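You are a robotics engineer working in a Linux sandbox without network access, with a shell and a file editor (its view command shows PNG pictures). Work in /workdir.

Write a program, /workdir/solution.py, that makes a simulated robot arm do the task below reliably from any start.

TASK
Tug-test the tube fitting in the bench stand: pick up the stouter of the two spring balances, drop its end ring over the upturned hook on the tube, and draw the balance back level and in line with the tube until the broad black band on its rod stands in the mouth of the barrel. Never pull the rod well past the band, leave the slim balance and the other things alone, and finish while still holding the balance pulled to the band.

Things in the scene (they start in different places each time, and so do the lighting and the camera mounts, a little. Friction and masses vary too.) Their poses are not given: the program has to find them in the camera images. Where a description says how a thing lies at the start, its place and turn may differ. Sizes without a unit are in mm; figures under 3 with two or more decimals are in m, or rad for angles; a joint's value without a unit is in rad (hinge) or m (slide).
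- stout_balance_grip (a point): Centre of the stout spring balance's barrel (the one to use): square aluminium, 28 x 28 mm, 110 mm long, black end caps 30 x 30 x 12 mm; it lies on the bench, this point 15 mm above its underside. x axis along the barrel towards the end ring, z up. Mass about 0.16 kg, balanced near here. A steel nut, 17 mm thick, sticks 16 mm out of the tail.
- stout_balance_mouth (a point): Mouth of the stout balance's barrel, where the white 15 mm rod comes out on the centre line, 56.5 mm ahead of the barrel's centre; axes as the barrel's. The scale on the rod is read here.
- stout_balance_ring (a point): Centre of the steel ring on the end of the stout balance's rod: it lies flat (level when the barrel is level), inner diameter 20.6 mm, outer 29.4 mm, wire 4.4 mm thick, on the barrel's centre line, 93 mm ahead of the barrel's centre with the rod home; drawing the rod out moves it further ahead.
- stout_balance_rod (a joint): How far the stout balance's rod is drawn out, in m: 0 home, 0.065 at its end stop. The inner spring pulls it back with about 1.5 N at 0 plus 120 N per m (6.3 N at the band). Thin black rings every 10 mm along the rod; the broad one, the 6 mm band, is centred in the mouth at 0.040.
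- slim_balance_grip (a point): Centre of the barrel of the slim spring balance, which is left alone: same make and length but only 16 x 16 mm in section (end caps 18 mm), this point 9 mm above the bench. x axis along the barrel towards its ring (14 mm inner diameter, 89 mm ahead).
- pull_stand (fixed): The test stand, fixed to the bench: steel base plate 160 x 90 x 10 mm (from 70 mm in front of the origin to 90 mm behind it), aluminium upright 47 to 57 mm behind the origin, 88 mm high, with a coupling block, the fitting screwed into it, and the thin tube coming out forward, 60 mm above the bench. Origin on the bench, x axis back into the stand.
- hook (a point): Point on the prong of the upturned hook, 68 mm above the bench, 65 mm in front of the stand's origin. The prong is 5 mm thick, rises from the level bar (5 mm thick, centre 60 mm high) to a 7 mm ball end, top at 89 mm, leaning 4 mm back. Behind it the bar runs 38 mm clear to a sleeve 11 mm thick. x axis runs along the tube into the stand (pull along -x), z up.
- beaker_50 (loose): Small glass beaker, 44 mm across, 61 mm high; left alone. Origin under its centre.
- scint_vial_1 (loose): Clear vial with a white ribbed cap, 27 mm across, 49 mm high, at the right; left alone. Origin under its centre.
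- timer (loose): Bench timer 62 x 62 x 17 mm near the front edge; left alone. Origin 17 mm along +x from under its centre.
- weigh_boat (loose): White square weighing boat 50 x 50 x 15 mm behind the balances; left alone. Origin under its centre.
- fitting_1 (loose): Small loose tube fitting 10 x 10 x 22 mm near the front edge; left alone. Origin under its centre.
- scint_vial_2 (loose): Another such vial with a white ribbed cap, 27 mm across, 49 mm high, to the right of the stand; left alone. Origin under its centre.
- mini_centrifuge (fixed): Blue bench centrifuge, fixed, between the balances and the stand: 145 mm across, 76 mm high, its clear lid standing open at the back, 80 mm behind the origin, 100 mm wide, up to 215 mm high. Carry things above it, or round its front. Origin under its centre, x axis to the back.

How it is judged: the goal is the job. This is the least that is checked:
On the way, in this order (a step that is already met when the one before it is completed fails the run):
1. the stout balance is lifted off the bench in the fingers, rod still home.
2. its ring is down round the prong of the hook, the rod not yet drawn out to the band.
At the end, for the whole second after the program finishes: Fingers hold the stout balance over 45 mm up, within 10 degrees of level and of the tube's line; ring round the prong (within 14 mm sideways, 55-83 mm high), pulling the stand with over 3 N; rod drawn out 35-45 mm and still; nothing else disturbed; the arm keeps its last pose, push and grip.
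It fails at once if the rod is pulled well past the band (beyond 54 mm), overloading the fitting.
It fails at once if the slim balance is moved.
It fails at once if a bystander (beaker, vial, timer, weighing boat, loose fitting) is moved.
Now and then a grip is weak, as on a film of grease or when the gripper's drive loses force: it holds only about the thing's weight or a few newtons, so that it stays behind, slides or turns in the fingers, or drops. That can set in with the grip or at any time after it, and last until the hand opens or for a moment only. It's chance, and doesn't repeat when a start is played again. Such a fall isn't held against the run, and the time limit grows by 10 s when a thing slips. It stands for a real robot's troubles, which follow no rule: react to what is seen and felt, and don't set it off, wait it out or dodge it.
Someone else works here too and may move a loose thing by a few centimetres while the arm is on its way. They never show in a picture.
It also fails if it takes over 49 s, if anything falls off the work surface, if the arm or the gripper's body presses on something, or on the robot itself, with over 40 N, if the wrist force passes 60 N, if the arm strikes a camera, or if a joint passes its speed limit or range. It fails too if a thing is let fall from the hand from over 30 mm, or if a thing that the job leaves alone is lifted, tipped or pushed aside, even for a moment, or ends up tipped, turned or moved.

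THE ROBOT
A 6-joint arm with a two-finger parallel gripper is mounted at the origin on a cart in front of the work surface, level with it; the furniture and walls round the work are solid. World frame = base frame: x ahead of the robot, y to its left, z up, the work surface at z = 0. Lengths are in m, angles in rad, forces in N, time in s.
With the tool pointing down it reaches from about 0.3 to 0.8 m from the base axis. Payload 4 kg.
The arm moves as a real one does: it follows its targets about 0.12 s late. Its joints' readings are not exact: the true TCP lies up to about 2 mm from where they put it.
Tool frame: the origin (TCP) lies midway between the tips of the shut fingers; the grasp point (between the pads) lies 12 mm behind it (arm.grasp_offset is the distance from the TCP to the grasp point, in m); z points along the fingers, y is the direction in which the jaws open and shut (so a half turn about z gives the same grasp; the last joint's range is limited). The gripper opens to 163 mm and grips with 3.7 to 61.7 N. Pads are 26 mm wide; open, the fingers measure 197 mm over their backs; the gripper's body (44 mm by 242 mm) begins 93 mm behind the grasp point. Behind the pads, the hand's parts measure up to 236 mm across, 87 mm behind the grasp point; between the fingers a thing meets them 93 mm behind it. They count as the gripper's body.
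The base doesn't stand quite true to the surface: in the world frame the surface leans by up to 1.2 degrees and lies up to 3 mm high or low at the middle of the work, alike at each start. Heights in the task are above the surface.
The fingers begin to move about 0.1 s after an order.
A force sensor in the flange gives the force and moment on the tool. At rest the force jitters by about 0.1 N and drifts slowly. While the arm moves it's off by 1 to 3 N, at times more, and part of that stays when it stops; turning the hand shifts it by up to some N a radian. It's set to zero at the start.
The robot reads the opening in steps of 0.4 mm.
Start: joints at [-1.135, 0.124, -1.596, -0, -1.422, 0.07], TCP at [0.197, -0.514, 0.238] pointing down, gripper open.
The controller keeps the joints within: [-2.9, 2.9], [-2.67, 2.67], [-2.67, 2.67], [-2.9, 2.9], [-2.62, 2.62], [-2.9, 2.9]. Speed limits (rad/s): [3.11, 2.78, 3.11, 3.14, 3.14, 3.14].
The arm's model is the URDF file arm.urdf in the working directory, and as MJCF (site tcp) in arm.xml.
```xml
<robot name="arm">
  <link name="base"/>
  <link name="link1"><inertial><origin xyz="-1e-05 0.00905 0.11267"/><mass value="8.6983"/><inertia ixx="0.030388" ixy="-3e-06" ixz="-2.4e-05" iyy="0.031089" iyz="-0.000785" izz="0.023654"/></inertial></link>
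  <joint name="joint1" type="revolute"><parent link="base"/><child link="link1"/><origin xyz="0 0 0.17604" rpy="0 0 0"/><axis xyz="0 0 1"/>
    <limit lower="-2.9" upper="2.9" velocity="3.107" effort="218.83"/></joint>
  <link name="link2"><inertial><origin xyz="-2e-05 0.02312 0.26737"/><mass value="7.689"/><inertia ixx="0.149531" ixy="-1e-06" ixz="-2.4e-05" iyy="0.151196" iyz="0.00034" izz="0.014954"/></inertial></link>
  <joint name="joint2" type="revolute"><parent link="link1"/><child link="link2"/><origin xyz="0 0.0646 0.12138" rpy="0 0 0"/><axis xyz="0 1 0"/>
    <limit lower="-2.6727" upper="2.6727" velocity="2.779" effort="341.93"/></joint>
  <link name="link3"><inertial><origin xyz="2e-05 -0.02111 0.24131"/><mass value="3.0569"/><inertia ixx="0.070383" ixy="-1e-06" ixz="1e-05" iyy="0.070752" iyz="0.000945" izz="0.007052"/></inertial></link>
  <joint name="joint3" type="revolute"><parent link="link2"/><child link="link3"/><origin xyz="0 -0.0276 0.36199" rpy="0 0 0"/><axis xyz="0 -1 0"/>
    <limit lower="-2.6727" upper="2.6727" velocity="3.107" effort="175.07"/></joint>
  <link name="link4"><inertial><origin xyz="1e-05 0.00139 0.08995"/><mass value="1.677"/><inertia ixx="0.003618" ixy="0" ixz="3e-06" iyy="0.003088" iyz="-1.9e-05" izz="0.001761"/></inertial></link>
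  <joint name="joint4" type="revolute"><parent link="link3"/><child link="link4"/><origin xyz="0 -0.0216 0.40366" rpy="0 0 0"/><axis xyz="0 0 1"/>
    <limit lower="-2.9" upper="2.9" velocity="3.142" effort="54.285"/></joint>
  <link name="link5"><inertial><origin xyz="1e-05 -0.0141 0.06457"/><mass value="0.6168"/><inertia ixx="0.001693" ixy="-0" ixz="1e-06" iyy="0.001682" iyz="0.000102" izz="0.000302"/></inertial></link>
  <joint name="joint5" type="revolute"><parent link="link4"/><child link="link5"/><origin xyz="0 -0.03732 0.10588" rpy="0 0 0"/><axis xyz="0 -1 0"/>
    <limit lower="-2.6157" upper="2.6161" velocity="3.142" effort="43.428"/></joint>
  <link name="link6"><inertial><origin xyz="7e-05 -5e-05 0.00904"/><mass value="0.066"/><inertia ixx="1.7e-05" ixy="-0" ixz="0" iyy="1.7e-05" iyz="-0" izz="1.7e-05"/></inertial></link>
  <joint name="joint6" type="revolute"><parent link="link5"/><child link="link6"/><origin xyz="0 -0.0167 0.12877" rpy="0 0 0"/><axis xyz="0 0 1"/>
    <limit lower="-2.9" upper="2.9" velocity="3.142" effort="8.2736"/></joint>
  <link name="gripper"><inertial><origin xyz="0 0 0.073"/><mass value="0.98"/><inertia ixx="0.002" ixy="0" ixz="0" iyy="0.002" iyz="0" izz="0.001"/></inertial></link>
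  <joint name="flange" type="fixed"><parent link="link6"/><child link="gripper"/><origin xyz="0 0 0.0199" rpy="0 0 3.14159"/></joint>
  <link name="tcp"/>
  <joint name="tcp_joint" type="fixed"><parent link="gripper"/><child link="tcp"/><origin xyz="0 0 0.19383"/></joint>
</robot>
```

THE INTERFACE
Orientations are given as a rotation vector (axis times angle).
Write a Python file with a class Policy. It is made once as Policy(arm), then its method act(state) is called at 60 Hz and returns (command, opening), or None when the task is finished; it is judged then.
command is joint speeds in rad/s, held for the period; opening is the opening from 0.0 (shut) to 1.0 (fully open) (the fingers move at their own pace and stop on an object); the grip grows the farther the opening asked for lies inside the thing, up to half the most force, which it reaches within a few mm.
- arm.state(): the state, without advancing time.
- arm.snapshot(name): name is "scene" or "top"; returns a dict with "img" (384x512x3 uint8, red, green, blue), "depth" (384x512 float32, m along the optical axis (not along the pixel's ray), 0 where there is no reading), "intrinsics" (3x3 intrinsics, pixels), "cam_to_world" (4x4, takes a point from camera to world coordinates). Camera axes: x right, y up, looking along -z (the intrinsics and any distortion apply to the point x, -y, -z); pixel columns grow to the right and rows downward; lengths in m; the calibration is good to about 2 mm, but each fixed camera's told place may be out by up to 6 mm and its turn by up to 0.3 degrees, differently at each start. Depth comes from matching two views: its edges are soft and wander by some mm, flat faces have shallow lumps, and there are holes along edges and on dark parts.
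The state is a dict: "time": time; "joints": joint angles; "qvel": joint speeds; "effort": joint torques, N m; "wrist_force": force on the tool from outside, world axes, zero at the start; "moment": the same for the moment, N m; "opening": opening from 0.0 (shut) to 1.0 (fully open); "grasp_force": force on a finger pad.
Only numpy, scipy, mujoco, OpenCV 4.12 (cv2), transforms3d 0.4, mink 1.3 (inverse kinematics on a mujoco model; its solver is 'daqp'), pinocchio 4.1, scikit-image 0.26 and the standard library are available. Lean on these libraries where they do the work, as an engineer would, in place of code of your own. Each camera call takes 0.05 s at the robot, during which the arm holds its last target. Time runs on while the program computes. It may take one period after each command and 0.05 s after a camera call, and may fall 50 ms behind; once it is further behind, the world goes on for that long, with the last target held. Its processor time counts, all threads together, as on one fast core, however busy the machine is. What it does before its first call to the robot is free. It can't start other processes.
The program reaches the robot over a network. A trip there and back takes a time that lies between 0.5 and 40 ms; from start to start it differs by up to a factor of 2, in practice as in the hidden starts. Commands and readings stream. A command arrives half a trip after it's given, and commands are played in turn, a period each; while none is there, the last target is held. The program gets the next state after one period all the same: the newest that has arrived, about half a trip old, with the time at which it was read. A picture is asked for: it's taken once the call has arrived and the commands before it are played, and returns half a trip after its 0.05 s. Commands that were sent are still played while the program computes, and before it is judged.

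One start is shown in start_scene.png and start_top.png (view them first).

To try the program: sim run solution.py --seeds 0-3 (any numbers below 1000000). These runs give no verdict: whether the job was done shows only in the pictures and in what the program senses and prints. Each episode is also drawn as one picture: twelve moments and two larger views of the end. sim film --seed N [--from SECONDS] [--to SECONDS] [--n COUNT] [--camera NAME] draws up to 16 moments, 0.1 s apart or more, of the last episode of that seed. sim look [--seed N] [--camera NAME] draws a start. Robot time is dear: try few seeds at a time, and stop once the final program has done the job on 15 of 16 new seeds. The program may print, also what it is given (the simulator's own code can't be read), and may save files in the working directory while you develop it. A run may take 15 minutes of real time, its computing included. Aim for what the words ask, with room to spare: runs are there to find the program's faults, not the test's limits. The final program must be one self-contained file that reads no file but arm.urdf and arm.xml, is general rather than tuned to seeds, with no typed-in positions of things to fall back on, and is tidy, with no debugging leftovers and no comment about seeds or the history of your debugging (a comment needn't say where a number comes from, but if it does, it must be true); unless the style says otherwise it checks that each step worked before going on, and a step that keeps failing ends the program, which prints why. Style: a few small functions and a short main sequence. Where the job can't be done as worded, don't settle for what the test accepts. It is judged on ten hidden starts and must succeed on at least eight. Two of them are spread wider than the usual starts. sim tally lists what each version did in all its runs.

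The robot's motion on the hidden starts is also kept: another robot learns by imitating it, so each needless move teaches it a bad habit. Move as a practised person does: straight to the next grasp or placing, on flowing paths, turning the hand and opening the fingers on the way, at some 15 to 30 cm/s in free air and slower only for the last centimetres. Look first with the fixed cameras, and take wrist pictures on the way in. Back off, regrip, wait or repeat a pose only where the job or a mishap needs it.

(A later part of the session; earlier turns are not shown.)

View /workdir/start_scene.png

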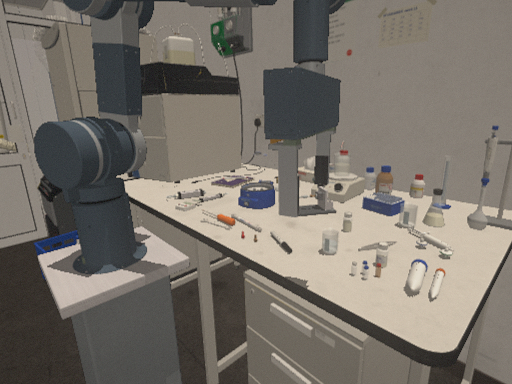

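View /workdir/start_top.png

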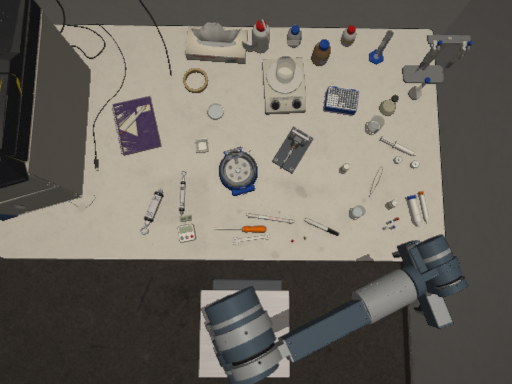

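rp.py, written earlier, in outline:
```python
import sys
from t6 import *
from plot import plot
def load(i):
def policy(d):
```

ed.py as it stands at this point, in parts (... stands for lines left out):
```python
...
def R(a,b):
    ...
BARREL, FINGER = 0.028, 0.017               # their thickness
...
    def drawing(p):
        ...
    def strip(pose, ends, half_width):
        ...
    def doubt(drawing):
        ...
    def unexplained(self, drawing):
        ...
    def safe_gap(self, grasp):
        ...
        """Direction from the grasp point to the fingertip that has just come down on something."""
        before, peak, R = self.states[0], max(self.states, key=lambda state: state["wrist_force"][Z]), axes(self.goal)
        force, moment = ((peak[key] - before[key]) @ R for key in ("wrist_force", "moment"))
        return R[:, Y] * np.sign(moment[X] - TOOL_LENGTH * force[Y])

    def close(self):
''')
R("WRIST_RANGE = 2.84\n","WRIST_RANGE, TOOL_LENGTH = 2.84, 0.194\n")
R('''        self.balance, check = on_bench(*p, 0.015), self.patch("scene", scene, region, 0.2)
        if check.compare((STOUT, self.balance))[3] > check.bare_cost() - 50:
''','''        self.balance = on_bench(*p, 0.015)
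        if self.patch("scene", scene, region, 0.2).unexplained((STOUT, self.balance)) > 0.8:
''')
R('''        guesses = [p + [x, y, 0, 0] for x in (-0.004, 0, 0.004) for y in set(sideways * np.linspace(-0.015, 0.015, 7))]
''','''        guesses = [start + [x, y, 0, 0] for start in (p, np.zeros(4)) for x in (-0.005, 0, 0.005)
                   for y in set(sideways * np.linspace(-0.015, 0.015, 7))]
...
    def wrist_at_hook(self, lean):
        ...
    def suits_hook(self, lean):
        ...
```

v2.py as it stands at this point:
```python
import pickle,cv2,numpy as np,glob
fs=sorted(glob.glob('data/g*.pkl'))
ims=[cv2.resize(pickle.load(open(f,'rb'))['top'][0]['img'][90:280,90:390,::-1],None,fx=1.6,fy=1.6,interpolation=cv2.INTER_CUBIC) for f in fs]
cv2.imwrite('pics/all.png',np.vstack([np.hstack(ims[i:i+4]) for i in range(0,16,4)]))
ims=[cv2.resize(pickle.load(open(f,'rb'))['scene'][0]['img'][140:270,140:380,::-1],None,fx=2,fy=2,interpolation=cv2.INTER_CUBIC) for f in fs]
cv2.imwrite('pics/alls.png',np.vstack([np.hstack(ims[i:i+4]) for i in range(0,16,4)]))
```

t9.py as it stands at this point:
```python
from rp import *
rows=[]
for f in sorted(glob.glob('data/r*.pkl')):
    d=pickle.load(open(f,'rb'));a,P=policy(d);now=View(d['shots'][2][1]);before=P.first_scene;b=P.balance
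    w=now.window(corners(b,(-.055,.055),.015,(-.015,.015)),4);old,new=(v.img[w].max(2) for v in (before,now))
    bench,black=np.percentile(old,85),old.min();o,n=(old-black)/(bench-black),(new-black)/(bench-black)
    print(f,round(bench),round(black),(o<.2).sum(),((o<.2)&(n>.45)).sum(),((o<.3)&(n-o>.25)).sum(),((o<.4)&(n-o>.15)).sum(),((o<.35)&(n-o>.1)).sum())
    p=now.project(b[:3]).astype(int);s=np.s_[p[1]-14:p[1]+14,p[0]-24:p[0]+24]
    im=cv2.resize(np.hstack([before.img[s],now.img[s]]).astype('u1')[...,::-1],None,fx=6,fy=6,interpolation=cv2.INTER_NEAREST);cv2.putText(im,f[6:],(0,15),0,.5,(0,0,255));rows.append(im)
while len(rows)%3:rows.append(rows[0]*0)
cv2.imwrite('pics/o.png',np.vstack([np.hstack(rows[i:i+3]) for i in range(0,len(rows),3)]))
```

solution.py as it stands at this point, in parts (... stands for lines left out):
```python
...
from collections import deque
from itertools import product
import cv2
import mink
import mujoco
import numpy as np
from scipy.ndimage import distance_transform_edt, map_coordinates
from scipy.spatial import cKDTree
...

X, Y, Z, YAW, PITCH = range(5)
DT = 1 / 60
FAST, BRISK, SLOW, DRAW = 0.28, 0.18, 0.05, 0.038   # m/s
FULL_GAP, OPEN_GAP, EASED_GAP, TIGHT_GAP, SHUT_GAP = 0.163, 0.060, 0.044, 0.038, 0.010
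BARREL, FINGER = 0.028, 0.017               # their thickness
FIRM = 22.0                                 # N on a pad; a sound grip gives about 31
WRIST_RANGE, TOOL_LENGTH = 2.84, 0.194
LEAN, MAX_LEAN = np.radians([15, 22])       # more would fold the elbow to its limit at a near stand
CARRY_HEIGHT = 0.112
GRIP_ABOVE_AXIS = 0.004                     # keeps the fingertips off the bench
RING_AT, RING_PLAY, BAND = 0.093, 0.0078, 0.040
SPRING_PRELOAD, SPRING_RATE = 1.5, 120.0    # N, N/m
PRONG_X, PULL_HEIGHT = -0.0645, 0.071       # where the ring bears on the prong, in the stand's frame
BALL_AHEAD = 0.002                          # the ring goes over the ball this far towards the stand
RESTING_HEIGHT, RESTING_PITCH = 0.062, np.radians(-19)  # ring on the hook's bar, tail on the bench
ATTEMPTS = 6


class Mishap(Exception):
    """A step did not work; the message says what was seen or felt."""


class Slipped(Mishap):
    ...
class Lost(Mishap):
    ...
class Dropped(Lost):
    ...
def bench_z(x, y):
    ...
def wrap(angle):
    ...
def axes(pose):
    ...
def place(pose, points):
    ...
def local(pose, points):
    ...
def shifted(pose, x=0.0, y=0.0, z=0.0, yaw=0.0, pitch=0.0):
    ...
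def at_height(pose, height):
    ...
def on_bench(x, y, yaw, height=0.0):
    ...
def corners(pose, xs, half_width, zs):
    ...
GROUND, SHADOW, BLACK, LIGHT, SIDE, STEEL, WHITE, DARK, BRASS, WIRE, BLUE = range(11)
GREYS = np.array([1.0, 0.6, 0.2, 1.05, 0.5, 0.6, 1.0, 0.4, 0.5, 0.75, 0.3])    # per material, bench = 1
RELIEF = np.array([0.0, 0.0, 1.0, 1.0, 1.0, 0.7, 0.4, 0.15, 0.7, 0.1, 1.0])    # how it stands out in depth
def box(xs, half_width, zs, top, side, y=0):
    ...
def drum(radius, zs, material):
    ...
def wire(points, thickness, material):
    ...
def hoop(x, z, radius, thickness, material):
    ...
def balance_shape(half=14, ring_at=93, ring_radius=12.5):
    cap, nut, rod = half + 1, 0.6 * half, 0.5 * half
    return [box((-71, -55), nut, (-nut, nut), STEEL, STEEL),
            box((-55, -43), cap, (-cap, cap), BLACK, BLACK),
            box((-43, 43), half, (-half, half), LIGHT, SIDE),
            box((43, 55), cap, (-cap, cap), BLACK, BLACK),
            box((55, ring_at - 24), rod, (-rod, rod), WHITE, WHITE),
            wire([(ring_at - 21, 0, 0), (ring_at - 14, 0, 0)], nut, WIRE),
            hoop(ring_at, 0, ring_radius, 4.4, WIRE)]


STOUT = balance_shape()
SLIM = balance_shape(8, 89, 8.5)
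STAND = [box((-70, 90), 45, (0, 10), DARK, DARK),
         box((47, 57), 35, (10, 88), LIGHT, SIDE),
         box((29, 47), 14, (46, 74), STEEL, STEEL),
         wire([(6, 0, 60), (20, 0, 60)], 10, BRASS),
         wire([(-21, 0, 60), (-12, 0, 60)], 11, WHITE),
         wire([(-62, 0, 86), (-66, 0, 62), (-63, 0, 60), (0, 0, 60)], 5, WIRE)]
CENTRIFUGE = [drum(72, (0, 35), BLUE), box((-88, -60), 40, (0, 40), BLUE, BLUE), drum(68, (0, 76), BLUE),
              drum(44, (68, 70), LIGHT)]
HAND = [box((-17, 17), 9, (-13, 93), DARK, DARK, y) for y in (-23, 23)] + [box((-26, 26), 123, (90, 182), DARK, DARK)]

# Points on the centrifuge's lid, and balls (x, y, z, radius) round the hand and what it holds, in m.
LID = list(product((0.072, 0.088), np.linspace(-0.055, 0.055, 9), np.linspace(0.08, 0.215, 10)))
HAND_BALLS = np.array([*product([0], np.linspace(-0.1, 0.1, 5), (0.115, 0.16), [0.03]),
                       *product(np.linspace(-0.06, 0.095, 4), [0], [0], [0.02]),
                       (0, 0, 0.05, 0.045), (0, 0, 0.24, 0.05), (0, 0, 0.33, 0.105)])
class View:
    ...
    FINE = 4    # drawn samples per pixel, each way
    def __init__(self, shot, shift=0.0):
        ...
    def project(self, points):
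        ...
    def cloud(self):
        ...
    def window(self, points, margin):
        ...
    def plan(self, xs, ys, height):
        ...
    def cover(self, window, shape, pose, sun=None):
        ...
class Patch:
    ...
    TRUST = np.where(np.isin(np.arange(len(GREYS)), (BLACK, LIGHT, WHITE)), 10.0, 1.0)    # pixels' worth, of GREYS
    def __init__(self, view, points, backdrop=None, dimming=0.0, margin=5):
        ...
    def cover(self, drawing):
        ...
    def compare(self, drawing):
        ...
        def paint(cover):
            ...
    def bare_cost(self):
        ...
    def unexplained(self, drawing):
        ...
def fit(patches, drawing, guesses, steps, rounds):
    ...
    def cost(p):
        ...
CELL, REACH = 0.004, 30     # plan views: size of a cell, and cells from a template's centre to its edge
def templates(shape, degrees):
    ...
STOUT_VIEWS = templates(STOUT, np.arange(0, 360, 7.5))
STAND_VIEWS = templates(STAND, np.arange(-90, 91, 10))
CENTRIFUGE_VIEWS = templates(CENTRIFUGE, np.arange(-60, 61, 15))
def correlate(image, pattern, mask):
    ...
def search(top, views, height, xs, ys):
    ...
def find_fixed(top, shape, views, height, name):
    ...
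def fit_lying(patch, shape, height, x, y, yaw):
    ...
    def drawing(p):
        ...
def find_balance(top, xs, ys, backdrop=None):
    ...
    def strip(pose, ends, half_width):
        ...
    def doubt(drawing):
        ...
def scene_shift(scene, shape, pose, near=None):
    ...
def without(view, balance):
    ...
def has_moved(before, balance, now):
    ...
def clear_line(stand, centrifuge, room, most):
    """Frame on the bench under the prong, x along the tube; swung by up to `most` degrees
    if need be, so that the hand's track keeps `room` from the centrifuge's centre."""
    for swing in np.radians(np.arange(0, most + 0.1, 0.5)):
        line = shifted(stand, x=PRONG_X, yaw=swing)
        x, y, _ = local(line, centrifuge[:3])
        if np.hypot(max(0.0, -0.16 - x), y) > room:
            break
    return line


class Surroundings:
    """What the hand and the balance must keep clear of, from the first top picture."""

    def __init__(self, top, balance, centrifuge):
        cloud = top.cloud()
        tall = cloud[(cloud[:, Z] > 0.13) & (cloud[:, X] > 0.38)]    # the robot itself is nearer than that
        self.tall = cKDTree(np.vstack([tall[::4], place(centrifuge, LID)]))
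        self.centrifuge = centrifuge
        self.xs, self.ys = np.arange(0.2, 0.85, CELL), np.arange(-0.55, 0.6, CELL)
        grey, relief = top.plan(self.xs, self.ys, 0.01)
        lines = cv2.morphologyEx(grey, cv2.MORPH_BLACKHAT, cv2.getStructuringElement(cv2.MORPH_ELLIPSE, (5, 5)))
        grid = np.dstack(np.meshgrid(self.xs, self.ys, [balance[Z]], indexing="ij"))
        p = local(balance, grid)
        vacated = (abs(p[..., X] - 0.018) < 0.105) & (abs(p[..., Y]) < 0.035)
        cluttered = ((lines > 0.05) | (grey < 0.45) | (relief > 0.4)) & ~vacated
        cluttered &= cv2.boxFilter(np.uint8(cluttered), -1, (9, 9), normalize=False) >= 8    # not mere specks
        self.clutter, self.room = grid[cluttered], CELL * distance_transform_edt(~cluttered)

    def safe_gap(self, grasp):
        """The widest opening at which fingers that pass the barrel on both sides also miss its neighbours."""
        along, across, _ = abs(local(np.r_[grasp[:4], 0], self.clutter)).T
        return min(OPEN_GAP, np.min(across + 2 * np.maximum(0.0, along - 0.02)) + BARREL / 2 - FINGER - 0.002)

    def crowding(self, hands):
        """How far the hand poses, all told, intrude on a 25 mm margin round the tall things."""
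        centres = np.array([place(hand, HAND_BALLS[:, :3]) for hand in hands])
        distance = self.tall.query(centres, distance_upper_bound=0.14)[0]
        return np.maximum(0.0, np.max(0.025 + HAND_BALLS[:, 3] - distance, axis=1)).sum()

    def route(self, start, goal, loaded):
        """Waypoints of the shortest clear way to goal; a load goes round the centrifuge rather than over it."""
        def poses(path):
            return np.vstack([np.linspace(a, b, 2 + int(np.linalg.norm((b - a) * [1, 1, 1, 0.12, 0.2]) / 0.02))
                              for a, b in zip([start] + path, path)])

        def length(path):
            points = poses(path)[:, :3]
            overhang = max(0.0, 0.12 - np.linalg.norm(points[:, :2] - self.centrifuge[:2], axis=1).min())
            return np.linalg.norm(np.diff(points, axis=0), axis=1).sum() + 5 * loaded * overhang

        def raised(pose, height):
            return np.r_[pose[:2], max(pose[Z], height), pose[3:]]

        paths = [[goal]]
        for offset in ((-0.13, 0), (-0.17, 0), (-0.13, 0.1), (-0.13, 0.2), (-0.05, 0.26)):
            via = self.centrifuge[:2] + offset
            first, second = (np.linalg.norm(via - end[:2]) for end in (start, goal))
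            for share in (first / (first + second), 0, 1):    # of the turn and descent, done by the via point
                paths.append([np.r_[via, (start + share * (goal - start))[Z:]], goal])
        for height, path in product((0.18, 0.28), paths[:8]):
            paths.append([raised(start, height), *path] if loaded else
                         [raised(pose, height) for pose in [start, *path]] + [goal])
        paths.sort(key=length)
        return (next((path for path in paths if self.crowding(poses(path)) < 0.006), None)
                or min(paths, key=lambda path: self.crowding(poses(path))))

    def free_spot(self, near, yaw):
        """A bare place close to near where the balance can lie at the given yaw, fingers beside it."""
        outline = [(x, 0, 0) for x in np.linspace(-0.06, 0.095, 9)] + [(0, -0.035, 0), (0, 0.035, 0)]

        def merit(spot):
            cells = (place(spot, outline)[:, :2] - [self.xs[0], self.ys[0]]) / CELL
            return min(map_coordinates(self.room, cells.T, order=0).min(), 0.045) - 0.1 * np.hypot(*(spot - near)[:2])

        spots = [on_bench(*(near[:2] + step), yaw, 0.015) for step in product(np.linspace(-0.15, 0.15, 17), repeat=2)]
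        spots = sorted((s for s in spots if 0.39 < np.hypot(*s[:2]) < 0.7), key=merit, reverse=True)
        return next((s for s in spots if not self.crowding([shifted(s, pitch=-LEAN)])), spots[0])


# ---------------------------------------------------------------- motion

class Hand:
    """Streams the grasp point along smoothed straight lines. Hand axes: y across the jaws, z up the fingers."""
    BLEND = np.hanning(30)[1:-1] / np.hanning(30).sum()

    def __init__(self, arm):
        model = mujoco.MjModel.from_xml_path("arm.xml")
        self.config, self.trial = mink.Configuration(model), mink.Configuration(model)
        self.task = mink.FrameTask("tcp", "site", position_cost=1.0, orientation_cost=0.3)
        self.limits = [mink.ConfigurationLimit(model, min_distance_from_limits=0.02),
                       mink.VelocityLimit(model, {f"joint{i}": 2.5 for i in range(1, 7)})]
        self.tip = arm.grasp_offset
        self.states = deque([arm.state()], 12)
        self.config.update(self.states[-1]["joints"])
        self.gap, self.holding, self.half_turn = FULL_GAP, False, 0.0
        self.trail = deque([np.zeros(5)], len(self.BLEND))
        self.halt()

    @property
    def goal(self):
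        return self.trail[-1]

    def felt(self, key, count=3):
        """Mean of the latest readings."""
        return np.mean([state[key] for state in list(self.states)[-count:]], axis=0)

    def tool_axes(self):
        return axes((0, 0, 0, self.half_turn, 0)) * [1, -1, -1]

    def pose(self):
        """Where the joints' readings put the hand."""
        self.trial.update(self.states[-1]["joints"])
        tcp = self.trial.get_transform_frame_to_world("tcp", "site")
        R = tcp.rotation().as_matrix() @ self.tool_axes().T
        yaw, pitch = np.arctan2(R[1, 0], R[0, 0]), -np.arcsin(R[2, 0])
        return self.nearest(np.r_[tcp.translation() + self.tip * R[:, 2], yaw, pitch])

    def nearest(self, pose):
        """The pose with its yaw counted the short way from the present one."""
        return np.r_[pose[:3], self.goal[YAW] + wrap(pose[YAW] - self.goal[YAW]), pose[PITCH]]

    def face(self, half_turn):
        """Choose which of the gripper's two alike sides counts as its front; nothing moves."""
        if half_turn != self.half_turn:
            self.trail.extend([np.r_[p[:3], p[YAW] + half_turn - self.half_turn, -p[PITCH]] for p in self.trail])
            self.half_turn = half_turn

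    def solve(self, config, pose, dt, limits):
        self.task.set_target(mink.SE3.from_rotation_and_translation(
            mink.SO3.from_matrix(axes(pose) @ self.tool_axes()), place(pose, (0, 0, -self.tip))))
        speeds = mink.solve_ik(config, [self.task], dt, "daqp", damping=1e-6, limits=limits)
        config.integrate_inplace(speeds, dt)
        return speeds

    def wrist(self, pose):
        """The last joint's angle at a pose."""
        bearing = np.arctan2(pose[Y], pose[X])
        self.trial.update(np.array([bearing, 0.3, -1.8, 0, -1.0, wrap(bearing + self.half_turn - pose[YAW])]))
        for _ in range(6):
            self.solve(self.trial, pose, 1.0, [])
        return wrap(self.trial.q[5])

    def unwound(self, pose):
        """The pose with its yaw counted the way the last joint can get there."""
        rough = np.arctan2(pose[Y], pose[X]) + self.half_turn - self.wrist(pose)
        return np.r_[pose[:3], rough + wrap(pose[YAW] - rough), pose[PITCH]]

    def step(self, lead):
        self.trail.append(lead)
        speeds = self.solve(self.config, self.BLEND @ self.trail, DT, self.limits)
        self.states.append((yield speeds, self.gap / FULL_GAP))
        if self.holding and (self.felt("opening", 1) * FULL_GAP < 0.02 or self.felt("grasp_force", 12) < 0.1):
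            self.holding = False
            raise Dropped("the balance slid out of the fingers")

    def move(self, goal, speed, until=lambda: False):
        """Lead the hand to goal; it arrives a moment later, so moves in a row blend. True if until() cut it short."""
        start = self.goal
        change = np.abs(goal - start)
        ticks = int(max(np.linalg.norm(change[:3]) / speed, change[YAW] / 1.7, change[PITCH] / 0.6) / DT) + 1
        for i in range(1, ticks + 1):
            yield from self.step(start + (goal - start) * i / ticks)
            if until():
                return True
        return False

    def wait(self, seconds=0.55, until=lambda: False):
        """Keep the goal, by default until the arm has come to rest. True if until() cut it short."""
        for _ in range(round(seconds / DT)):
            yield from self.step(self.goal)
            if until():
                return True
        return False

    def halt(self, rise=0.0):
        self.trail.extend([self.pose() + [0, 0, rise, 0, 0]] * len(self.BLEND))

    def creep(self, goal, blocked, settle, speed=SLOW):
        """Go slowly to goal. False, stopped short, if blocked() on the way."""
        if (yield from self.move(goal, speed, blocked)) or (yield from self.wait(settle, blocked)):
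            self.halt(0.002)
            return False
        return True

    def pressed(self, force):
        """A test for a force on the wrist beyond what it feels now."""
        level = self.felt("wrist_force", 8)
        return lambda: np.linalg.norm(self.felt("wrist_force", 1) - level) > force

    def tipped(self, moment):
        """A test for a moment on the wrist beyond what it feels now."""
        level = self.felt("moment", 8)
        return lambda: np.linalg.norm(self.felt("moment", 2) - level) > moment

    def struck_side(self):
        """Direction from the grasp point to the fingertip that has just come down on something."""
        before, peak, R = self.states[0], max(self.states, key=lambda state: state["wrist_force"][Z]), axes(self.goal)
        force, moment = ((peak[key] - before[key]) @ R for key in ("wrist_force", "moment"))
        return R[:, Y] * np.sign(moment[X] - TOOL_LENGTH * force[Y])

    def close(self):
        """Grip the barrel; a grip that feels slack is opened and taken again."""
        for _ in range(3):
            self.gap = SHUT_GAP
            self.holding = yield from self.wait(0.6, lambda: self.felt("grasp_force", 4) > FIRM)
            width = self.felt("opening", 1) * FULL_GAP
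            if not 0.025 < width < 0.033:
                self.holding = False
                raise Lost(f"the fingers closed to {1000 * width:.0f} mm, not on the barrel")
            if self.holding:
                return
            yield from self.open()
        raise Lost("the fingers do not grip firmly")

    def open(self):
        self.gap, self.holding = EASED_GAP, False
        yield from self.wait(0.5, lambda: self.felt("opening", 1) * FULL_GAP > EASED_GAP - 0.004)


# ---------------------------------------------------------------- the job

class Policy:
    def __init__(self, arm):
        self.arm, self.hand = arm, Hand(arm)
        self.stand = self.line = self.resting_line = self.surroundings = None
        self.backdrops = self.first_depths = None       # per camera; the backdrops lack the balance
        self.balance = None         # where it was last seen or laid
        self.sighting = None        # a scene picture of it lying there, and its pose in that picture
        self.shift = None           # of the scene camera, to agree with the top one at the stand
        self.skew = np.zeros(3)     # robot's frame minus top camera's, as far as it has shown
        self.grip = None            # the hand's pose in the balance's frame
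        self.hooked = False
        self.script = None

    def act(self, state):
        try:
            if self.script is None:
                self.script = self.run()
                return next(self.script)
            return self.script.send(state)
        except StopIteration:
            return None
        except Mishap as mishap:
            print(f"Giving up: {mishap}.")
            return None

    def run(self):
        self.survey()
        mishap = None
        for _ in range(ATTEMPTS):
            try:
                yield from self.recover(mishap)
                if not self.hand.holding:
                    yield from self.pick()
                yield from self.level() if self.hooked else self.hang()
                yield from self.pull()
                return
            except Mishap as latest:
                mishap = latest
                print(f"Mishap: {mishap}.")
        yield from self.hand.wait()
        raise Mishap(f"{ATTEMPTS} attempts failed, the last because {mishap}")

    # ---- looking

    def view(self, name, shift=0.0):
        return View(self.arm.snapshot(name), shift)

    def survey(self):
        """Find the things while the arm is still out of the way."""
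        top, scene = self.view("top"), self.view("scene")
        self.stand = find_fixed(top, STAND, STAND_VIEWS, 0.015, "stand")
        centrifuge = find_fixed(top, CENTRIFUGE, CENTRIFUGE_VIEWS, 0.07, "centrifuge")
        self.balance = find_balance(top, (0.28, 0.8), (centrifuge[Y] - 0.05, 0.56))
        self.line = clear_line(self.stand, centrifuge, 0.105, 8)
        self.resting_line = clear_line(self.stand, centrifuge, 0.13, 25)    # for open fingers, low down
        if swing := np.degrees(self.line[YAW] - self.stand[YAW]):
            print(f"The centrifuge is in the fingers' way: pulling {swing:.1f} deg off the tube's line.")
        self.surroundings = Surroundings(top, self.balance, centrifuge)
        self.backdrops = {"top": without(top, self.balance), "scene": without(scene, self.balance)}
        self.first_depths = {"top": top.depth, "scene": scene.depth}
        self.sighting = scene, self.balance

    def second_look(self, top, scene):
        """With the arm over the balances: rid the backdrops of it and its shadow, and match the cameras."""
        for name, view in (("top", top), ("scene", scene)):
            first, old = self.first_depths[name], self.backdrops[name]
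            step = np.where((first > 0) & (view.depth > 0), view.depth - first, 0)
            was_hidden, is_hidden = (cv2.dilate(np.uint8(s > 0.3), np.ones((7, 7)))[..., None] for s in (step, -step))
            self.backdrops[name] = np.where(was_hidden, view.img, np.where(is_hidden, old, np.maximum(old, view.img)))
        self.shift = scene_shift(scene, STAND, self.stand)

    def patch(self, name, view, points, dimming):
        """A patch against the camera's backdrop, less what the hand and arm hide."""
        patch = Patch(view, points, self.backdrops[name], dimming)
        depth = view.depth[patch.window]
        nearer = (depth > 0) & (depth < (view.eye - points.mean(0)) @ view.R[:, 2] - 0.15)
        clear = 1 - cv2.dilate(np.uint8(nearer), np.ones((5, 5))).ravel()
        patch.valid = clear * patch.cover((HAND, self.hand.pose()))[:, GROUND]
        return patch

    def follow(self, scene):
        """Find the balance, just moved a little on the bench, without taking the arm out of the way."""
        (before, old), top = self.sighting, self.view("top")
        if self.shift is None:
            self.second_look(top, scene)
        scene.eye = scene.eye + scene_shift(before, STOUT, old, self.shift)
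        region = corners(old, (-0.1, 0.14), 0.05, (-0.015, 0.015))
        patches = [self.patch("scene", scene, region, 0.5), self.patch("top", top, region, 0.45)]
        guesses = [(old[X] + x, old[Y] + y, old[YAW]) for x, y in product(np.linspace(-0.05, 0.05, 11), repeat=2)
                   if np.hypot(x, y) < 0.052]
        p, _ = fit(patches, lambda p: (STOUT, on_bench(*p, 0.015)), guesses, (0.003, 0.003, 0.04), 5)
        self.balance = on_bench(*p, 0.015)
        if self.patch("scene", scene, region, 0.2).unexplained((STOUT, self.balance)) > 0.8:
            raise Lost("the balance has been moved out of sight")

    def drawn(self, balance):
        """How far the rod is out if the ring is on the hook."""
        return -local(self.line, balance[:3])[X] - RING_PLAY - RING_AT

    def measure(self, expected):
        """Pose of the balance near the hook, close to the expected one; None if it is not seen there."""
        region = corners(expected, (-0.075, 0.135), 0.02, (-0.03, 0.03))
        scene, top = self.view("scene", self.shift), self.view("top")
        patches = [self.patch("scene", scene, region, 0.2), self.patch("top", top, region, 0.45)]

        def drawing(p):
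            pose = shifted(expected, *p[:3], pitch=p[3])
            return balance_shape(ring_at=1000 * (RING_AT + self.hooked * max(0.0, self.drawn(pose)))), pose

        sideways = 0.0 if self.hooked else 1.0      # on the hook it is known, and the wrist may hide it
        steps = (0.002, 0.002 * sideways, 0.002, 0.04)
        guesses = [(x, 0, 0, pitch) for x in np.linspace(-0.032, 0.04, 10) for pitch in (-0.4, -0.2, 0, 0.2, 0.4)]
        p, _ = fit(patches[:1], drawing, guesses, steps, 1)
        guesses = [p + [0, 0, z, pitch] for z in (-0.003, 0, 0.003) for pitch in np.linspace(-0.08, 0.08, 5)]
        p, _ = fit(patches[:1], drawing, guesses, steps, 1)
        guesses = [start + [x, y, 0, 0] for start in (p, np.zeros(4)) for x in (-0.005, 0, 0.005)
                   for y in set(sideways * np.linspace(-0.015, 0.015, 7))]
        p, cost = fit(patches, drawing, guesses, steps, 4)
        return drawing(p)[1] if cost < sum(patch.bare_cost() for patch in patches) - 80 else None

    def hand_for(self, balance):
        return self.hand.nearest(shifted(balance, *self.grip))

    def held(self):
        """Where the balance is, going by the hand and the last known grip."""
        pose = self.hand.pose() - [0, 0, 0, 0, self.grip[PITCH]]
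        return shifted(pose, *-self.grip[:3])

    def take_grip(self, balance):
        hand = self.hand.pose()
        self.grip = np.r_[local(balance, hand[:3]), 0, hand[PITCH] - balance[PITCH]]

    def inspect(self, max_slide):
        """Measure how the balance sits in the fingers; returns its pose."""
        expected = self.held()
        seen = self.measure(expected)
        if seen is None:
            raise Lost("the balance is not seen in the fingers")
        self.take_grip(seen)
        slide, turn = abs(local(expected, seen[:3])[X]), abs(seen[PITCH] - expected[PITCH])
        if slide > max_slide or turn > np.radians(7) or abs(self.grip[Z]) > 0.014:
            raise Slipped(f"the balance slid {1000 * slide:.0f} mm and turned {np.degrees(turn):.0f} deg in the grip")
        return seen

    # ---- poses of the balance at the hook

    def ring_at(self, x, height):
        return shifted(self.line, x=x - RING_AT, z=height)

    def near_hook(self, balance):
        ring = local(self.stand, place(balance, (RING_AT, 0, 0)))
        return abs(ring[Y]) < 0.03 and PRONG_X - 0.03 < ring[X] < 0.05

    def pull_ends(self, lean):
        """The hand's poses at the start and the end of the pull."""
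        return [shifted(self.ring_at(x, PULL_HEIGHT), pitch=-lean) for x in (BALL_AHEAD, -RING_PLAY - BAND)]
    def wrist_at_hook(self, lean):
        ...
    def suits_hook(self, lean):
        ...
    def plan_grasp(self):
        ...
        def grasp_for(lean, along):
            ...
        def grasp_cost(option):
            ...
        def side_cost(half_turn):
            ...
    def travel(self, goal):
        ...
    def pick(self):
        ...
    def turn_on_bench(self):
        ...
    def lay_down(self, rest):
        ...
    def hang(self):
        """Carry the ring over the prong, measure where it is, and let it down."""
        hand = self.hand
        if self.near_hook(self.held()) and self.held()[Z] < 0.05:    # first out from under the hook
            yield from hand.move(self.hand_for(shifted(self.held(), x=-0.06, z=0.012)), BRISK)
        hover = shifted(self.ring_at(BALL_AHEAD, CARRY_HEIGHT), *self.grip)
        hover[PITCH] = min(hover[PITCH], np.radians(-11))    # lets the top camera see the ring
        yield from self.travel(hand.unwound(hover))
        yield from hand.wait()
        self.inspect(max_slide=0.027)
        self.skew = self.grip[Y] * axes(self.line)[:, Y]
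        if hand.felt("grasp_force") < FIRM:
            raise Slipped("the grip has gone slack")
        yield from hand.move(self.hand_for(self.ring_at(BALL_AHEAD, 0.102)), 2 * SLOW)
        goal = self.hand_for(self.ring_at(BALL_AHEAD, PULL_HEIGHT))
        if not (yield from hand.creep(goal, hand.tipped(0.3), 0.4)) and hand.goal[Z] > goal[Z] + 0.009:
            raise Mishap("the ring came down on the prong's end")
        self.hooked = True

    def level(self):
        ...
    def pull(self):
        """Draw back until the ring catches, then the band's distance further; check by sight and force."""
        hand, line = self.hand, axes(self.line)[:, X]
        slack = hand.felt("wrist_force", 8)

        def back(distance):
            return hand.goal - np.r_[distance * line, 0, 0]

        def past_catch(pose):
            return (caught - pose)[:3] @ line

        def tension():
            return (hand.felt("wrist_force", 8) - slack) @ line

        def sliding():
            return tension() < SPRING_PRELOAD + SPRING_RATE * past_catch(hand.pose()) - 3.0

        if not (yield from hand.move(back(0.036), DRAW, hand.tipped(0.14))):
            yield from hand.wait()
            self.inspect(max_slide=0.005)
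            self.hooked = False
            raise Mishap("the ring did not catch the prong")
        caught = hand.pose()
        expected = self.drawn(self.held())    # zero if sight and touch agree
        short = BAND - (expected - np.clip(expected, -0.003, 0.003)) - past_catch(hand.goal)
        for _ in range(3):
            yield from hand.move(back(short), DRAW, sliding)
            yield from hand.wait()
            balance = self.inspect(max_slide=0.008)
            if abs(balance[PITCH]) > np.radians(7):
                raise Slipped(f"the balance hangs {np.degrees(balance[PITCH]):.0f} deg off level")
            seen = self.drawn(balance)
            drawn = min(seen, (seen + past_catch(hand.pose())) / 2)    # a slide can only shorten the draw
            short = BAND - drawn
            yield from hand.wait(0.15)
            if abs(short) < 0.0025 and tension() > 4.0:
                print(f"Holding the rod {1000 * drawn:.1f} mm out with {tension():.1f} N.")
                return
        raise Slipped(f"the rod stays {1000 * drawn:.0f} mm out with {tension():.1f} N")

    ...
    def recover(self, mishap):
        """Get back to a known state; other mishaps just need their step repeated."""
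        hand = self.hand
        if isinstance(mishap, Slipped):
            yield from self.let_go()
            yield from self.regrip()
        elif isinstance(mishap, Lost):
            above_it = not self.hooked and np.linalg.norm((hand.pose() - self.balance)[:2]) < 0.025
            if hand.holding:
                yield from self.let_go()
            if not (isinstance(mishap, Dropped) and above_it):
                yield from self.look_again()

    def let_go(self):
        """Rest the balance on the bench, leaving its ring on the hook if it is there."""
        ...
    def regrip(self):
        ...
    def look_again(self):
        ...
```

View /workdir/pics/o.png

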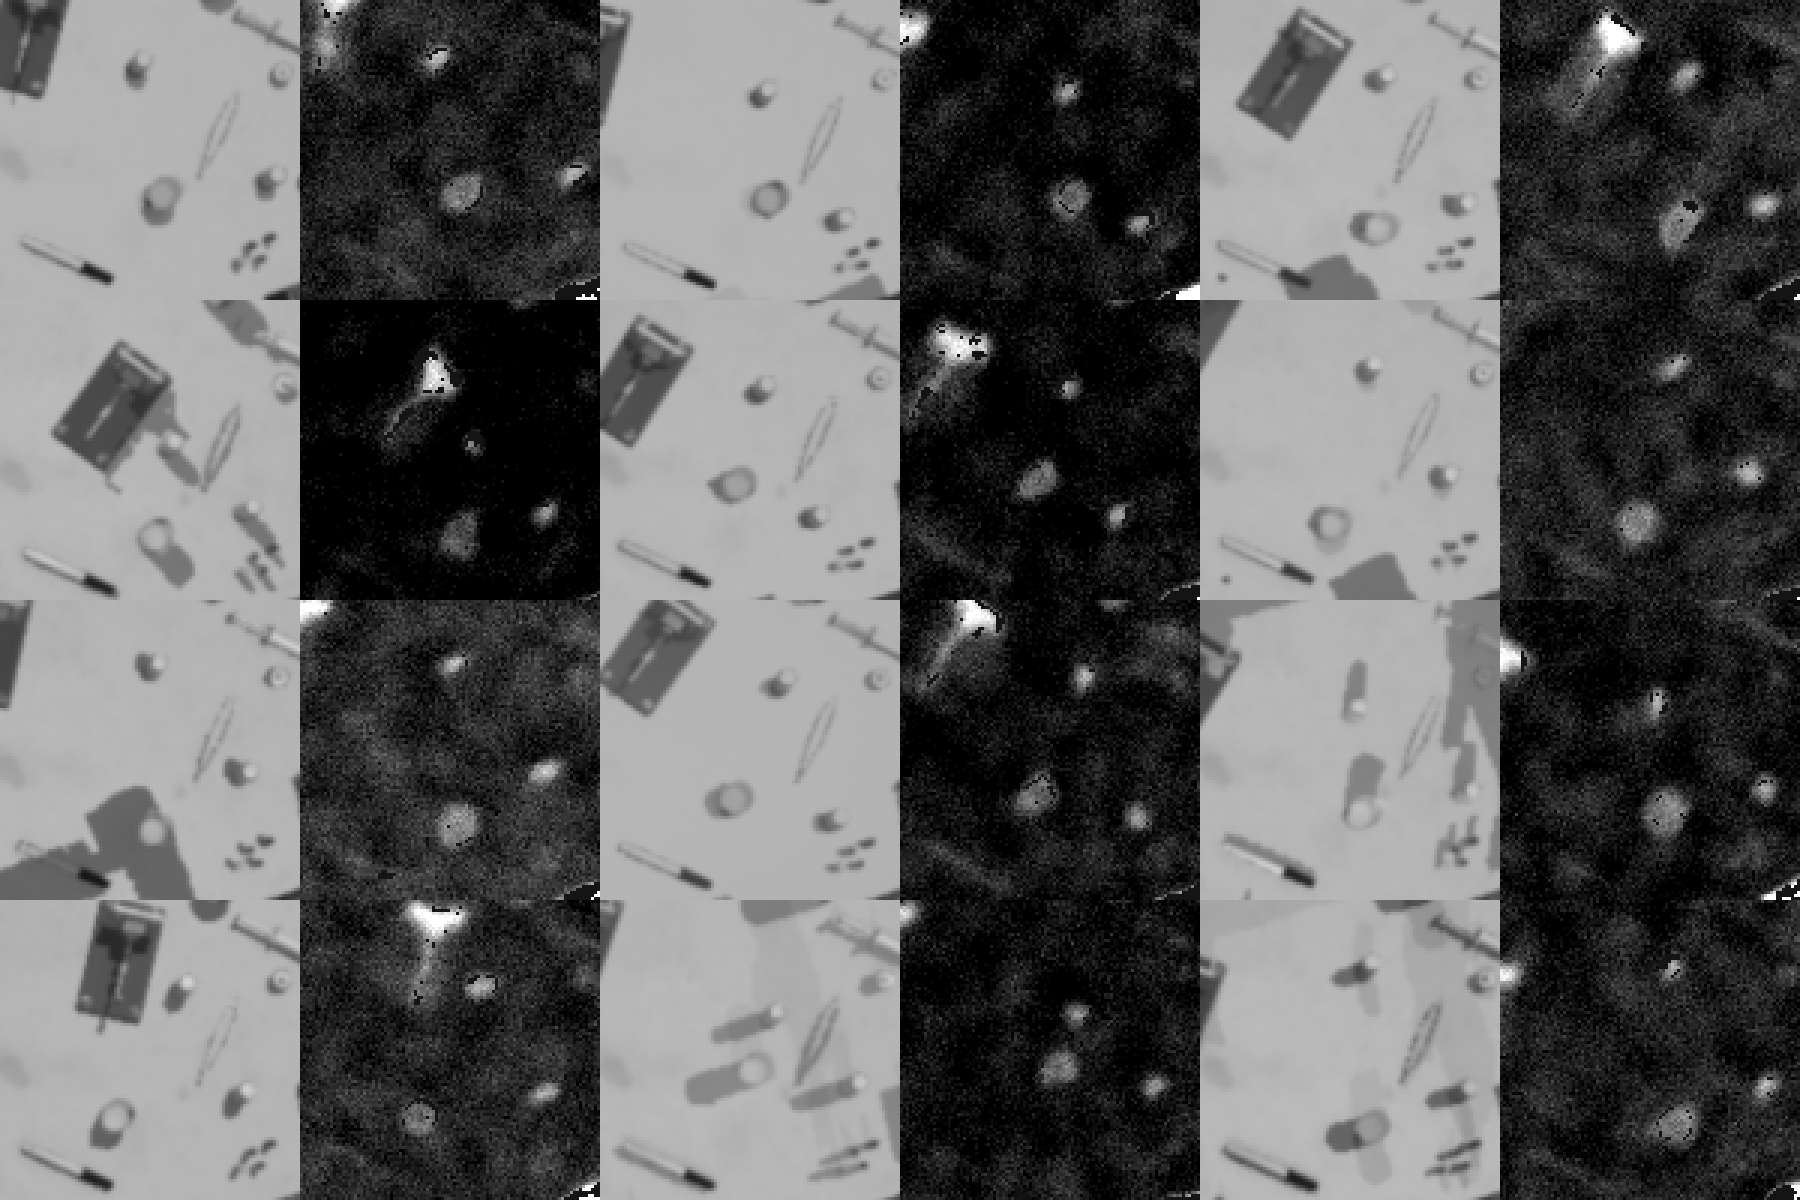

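```bash
cd /workdir && cat > ed.py <<'E'
s=open('solution.py').read()
def R(a,b):
    global s
    assert s.count(a)==1,(s.count(a),a)
    s=s.replace(a,b)
R("WRIST_RANGE, TOOL_LENGTH = 2.84, 0.194\n","""WRIST_RANGE = 2.84
TOOL_LENGTH, WRIST_AT = 0.194, 0.33         # fingertips to force sensor; grasp point to the fifth joint
""")
R("(0, 0, 0.33, 0.105)","(0, 0, WRIST_AT, 0.105)")
R("ATTEMPTS = 6\n","""BEAKER_TILT = np.radians(5)                 # lifts the barrel clear of a beaker that stands under it
ATTEMPTS = 6
""")
R('''        self.clutter, self.room = grid[cluttered], CELL * distance_transform_edt(~cluttered)
''','''        self.clutter, self.room = grid[cluttered], CELL * distance_transform_edt(~cluttered)
        plateau = cv2.blur(relief, (7, 7)) - cv2.blur(relief, (21, 21))
        self.vessels = grid[(plateau > 0.17) & (np.linalg.norm(grid[..., :2] - centrifuge[:2], axis=2) > 0.11)]

    def vessel_under(self, line):
        """Whether something like the beaker stands under the track of the pull."""
        x, y, _ = local(line, self.vessels).T
        return np.any((-0.24 < x) & (x < -0.05) & (abs(y) < 0.055))
''')
R('''        self.surroundings = Surroundings(top, self.balance, centrifuge)
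''','''        self.surroundings, self.top_eye = Surroundings(top, self.balance, centrifuge), top.eye
        if self.surroundings.vessel_under(self.line):
            print(f"A vessel stands under the pull: keeping the tail {np.degrees(BEAKER_TILT):.0f} deg up.")
            self.line = shifted(shifted(self.line, z=PULL_HEIGHT, pitch=BEAKER_TILT), z=-PULL_HEIGHT)
''')
R("self.stand = self.line = self.resting_line = self.surroundings = None","self.stand = self.line = self.resting_line = self.surroundings = self.top_eye = None")
R('''        self.hooked = False
        self.script = None
''','''        self.sight_margin = 0.062   # how far ahead of the wrist the top camera is to look at the barrel's mouth
        self.hooked = False
        self.script = None
''')
R('''    def near_hook(self, balance):
''','''    def hover(self):
        """The hand's pose with the ring over the prong, tilted back until the top camera sees past the wrist."""
        for tilt in np.radians(np.arange(50)):
            balance = shifted(self.ring_at(BALL_AHEAD, CARRY_HEIGHT + 0.06 * np.sin(tilt)), pitch=-tilt)
            hand = shifted(balance, *self.grip)
            mouth, wrist = place(balance, (0.05, 0, 0)), place(hand, (0, 0, WRIST_AT))
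            sight = mouth + (self.top_eye - mouth) * (wrist - mouth)[Z] / (self.top_eye - mouth)[Z]
            if (sight - wrist) @ axes(self.line)[:, X] > self.sight_margin or hand[PITCH] < -MAX_LEAN:
                break
        return hand

    def near_hook(self, balance):
''')
R('''        hover = shifted(self.ring_at(BALL_AHEAD, CARRY_HEIGHT), *self.grip)
        hover[PITCH] = min(hover[PITCH], np.radians(-11))    # lets the top camera see the ring
        yield from self.travel(hand.unwound(hover))
''','''        yield from self.travel(hand.unwound(self.hover()))
''')
R("if abs(balance[PITCH]) > np.radians(7):","if abs(balance[PITCH]) > np.radians(8):")
R('''        raise Slipped(f"the rod stays''','''        if tension() < SPRING_PRELOAD:
            self.hooked = False
            raise Mishap("the ring is not on the prong")
        raise Slipped(f"the rod stays''')
R('''        """Get back to a known state; other mishaps just need their step repeated."""''','''        """Get back to a known state; a ring that missed the prong is tried again with a fuller view of it."""''')
R('''                yield from self.look_again()
''','''                yield from self.look_again()
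        elif mishap:
            self.sight_margin += 0.015
''')
R("# ---- poses of the balance at the hook","# ---- poses at the hook")
open('solution.py','w').write(s)
E
python ed.py && awk 'length>120{print FILENAME":"FNR}' solution.py
cat > t24.py <<'E'
from rp import *
import re,os
L=[]
for f in sorted(glob.glob('data/g*.pkl')):
    d=pickle.load(open(f,'rb'));L.append(({n:d[n][0] for n in ('top','scene')},d['state']))
for f in sorted(glob.glob('data/r*.pkl'),key=os.path.getmtime)[-30:]:
    d=pickle.load(open(f,'rb'));L.append(({n:s for n,s,_ in d['shots'][:2]},d['shots'][0][2]))
for k,(sh,st) in enumerate(L):
    a=A();a.st=st;a.shot=sh;P=Policy(a);P.survey();g=P.plan_grasp();P.grip=np.r_[local(P.balance,g[:3]),0,g[4]-P.balance[4]]
    su=P.surroundings;r=View(sh['top']).plan(su.xs,su.ys,.01)[1];pl=cv2.blur(r,(7,7))-cv2.blur(r,(21,21))
    G=np.dstack(np.meshgrid(su.xs,su.ys,[0],indexing='ij'));p=local(P.line,G)
    m=(p[...,0]>-.24)&(p[...,0]<-.05)&(abs(p[...,1])<.055)&(np.linalg.norm(G[...,:2]-su.centrifuge[:2],axis=2)>.11)
    b=(G[...,0]>.36)&(G[...,0]<.53)&(G[...,1]>-.43)&(G[...,1]<-.3)
    h=P.hover()
    print(k,P.stand[[0,1,3]],'track %.2f beaker %.2f'%(pl[m].max(),pl[b].max()),'grip lean %.0f hover lean %.0f'%(np.degrees(P.grip[4]),np.degrees(h[4])),'gap %.0f along %.0f'%(P.hand.gap*1000,P.grip[0]*1000),'crowd %.3f'%su.crowding([h]))
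E
python t24.py
```

```text
0 [ 0.661 -0.205 -0.176] track 0.06 beaker 0.27 grip lean -15 hover lean -16 gap 56 along -0 crowd 0.000
1 [ 0.655 -0.252 -0.647] track 0.09 beaker 0.25 grip lean -15 hover lean -16 gap 60 along 0 crowd 0.000
A vessel stands under the pull: keeping the tail 5 deg up.
2 [ 0.567 -0.219 -0.36 ] track 2.72 beaker 0.29 grip lean -15 hover lean -13 gap 60 along 0 crowd 0.000
A vessel stands under the pull: keeping the tail 5 deg up.
3 [ 0.57  -0.195 -0.605] track 0.98 beaker 0.21 grip lean -10 hover lean -13 gap 60 along -0 crowd 0.000
The centrifuge is in the fingers' way: pulling 4.5 deg off the tube's line.
4 [ 0.679 -0.16  -0.614] track 0.06 beaker 0.27 grip lean -15 hover lean -16 gap 60 along 0 crowd 0.000
5 [ 0.632 -0.209 -0.508] track 0.10 beaker 0.25 grip lean -15 hover lean -16 gap 60 along -0 crowd 0.000
6 [ 0.632 -0.175 -0.46 ] track 0.14 beaker 0.23 grip lean -15 hover lean -16 gap 60 along 0 crowd 0.000
7 [ 0.619 -0.226 -0.535] track 0.10 beaker 0.31 grip lean -15 hover lean -16 gap 60 along -0 crowd 0.000
8 [ 0.688 -0.219 -0.265] track 0.08 beaker 0.24 grip lean -15 hover lean -16 gap 44 along -24 crowd 0.000
9 [ 0.648 -0.163 -0.259] track 0.11 beaker 0.28 grip lean 5 hover lean -15 gap 60 along -0 crowd 0.000
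10 [ 0.633 -0.31  -0.573] track 0.08 beaker 0.22 grip lean -15 hover lean -16 gap 60 along 0 crowd 0.000
11 [ 0.589 -0.334 -0.634] track 0.11 beaker 0.22 grip lean -15 hover lean -16 gap 60 along 0 crowd 0.000
12 [ 0.623 -0.229 -0.564] track 0.14 beaker 0.29 grip lean -15 hover lean -16 gap 60 along 0 crowd 0.000
13 [ 0.718 -0.176 -0.518] track 0.05 beaker 0.26 grip lean -15 hover lean -16 gap 60 along 0 crowd 0.000
14 [ 0.671 -0.168 -0.215] track 0.08 beaker 0.28 grip lean -15 hover lean -16 gap 60 along 0 crowd 0.000
15 [ 0.665 -0.256 -0.621] track 0.08 beaker 0.26 grip lean -15 hover lean -16 gap 60 along -0 crowd 0.000
16 [ 0.612 -0.156 -0.544] track 0.15 beaker 0.30 grip lean 20 hover lean -17 gap 38 along 24 crowd 0.000
A vessel stands under the pull: keeping the tail 5 deg up.
17 [ 0.651 -0.349 -0.227] track 0.22 beaker 0.22 grip lean -10 hover lean -20 gap 49 along 24 crowd 0.000
18 [ 0.667 -0.146 -0.327] track 0.08 beaker 0.29 grip lean -15 hover lean -16 gap 60 along 0 crowd 0.000
A vessel stands under the pull: keeping the tail 5 deg up.
19 [ 0.583 -0.148 -0.352] track 0.76 beaker 0.25 grip lean -15 hover lean -11 gap 56 along -12 crowd 0.000
20 [ 0.589 -0.334 -0.634] track 0.11 beaker 0.22 grip lean -15 hover lean -16 gap 60 along 0 crowd 0.000
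21 [ 0.718 -0.176 -0.518] track 0.05 beaker 0.26 grip lean -15 hover lean -16 gap 60 along 0 crowd 0.000
22 [ 0.632 -0.209 -0.508] track 0.10 beaker 0.25 grip lean -15 hover lean -16 gap 60 along -0 crowd 0.000
23 [ 0.632 -0.175 -0.46 ] track 0.14 beaker 0.23 grip lean -15 hover lean -16 gap 60 along 0 crowd 0.000
24 [ 0.632 -0.175 -0.46 ] track 0.14 beaker 0.23 grip lean -15 hover lean -16 gap 60 along 0 crowd 0.000
25 [ 0.633 -0.31  -0.573] track 0.08 beaker 0.22 grip lean -15 hover lean -16 gap 60 along 0 crowd 0.000
26 [ 0.632 -0.209 -0.508] track 0.10 beaker 0.25 grip lean -15 hover lean -16 gap 60 along -0 crowd 0.000
27 [ 0.623 -0.229 -0.564] track 0.14 beaker 0.29 grip lean -15 hover lean -16 gap 60 along 0 crowd 0.000
28 [ 0.633 -0.31  -0.573] track 0.08 beaker 0.22 grip lean -15 hover lean -16 gap 60 along 0 crowd 0.000
29 [ 0.687 -0.241 -0.475] track 0.05 beaker 0.26 grip lean -15 hover lean -17 gap 60 along -0 crowd 0.000
30 [ 0.595 -0.332 -0.471] track 0.15 beaker 0.25 grip lean -15 hover lean -16 gap 60 along 0 crowd 0.000
31 [ 0.632 -0.24  -0.559] track 0.07 beaker 0.28 grip lean -15 hover lean -16 gap 60 along -0 crowd 0.000
32 [ 0.667 -0.285 -0.204] track 0.09 beaker 0.23 grip lean -15 hover lean -16 gap 60 along 0 crowd 0.000
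33 [ 0.723 -0.215 -0.362] track 0.07 beaker 0.27 grip lean 5 hover lean -17 gap 60 along -0 crowd 0.000
34 [ 0.719 -0.238 -0.351] track 0.11 beaker 0.24 grip lean -15 hover lean -18 gap 60 along -0 crowd 0.000
35 [ 0.603 -0.247 -0.549] track 0.14 beaker 0.26 grip lean -15 hover lean -16 gap 60 along -0 crowd 0.000
36 [ 0.692 -0.272 -0.409] track 0.06 beaker 0.26 grip lean 25 hover lean -18 gap 60 along 0 crowd 0.000
37 [ 0.672 -0.243 -0.587] track 0.06 beaker 0.25 grip lean -15 hover lean -16 gap 60 along 0 crowd 0.000
38 [ 0.591 -0.358 -0.323] track 0.12 beaker 0.29 grip lean -15 hover lean -16 gap 60 along -0 crowd 0.000
39 [ 0.664 -0.195 -0.643] track 0.06 beaker 0.23 grip lean -15 hover lean -16 gap 60 along -0 crowd 0.000
40 [ 0.601 -0.216 -0.301] track 0.09 beaker 0.29 grip lean -15 hover lean -16 gap 60 along -0 crowd 0.000
41 [ 0.664 -0.195 -0.643] track 0.06 beaker 0.23 grip lean -15 hover lean -16 gap 60 along -0 crowd 0.000
42 [ 0.61  -0.241 -0.289] track 0.07 beaker 0.11 grip lean -15 hover lean -16 gap 60 along -0 crowd 0.000
The centrifuge is in the fingers' way: pulling 4.5 deg off the tube's line.
43 [ 0.679 -0.16  -0.614] track 0.06 beaker 0.27 grip lean -15 hover lean -16 gap 60 along 0 crowd 0.000
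A vessel stands under the pull: keeping the tail 5 deg up.
44 [ 0.583 -0.148 -0.352] track 0.76 beaker 0.25 grip lean -15 hover lean -11 gap 56 along -12 crowd 0.000
45 [ 0.667 -0.146 -0.327] track 0.08 beaker 0.29 grip lean -15 hover lean -16 gap 60 along 0 crowd 0.000
A vessel stands under the pull: keeping the tail 5 deg up.
46 [ 0.583 -0.148 -0.352] track 0.76 beaker 0.25 grip lean -15 hover lean -11 gap 56 along -12 crowd 0.000
47 [ 0.667 -0.146 -0.327] track 0.08 beaker 0.29 grip lean -15 hover lean -16 gap 60 along 0 crowd 0.000
48 [ 0.648 -0.163 -0.259] track 0.11 beaker 0.28 grip lean 5 hover lean -15 gap 60 along -0 crowd 0.000
A vessel stands under the pull: keeping the tail 5 deg up.
49 [ 0.651 -0.349 -0.227] track 0.22 beaker 0.22 grip lean -10 hover lean -20 gap 49 along 24 crowd 0.000
```

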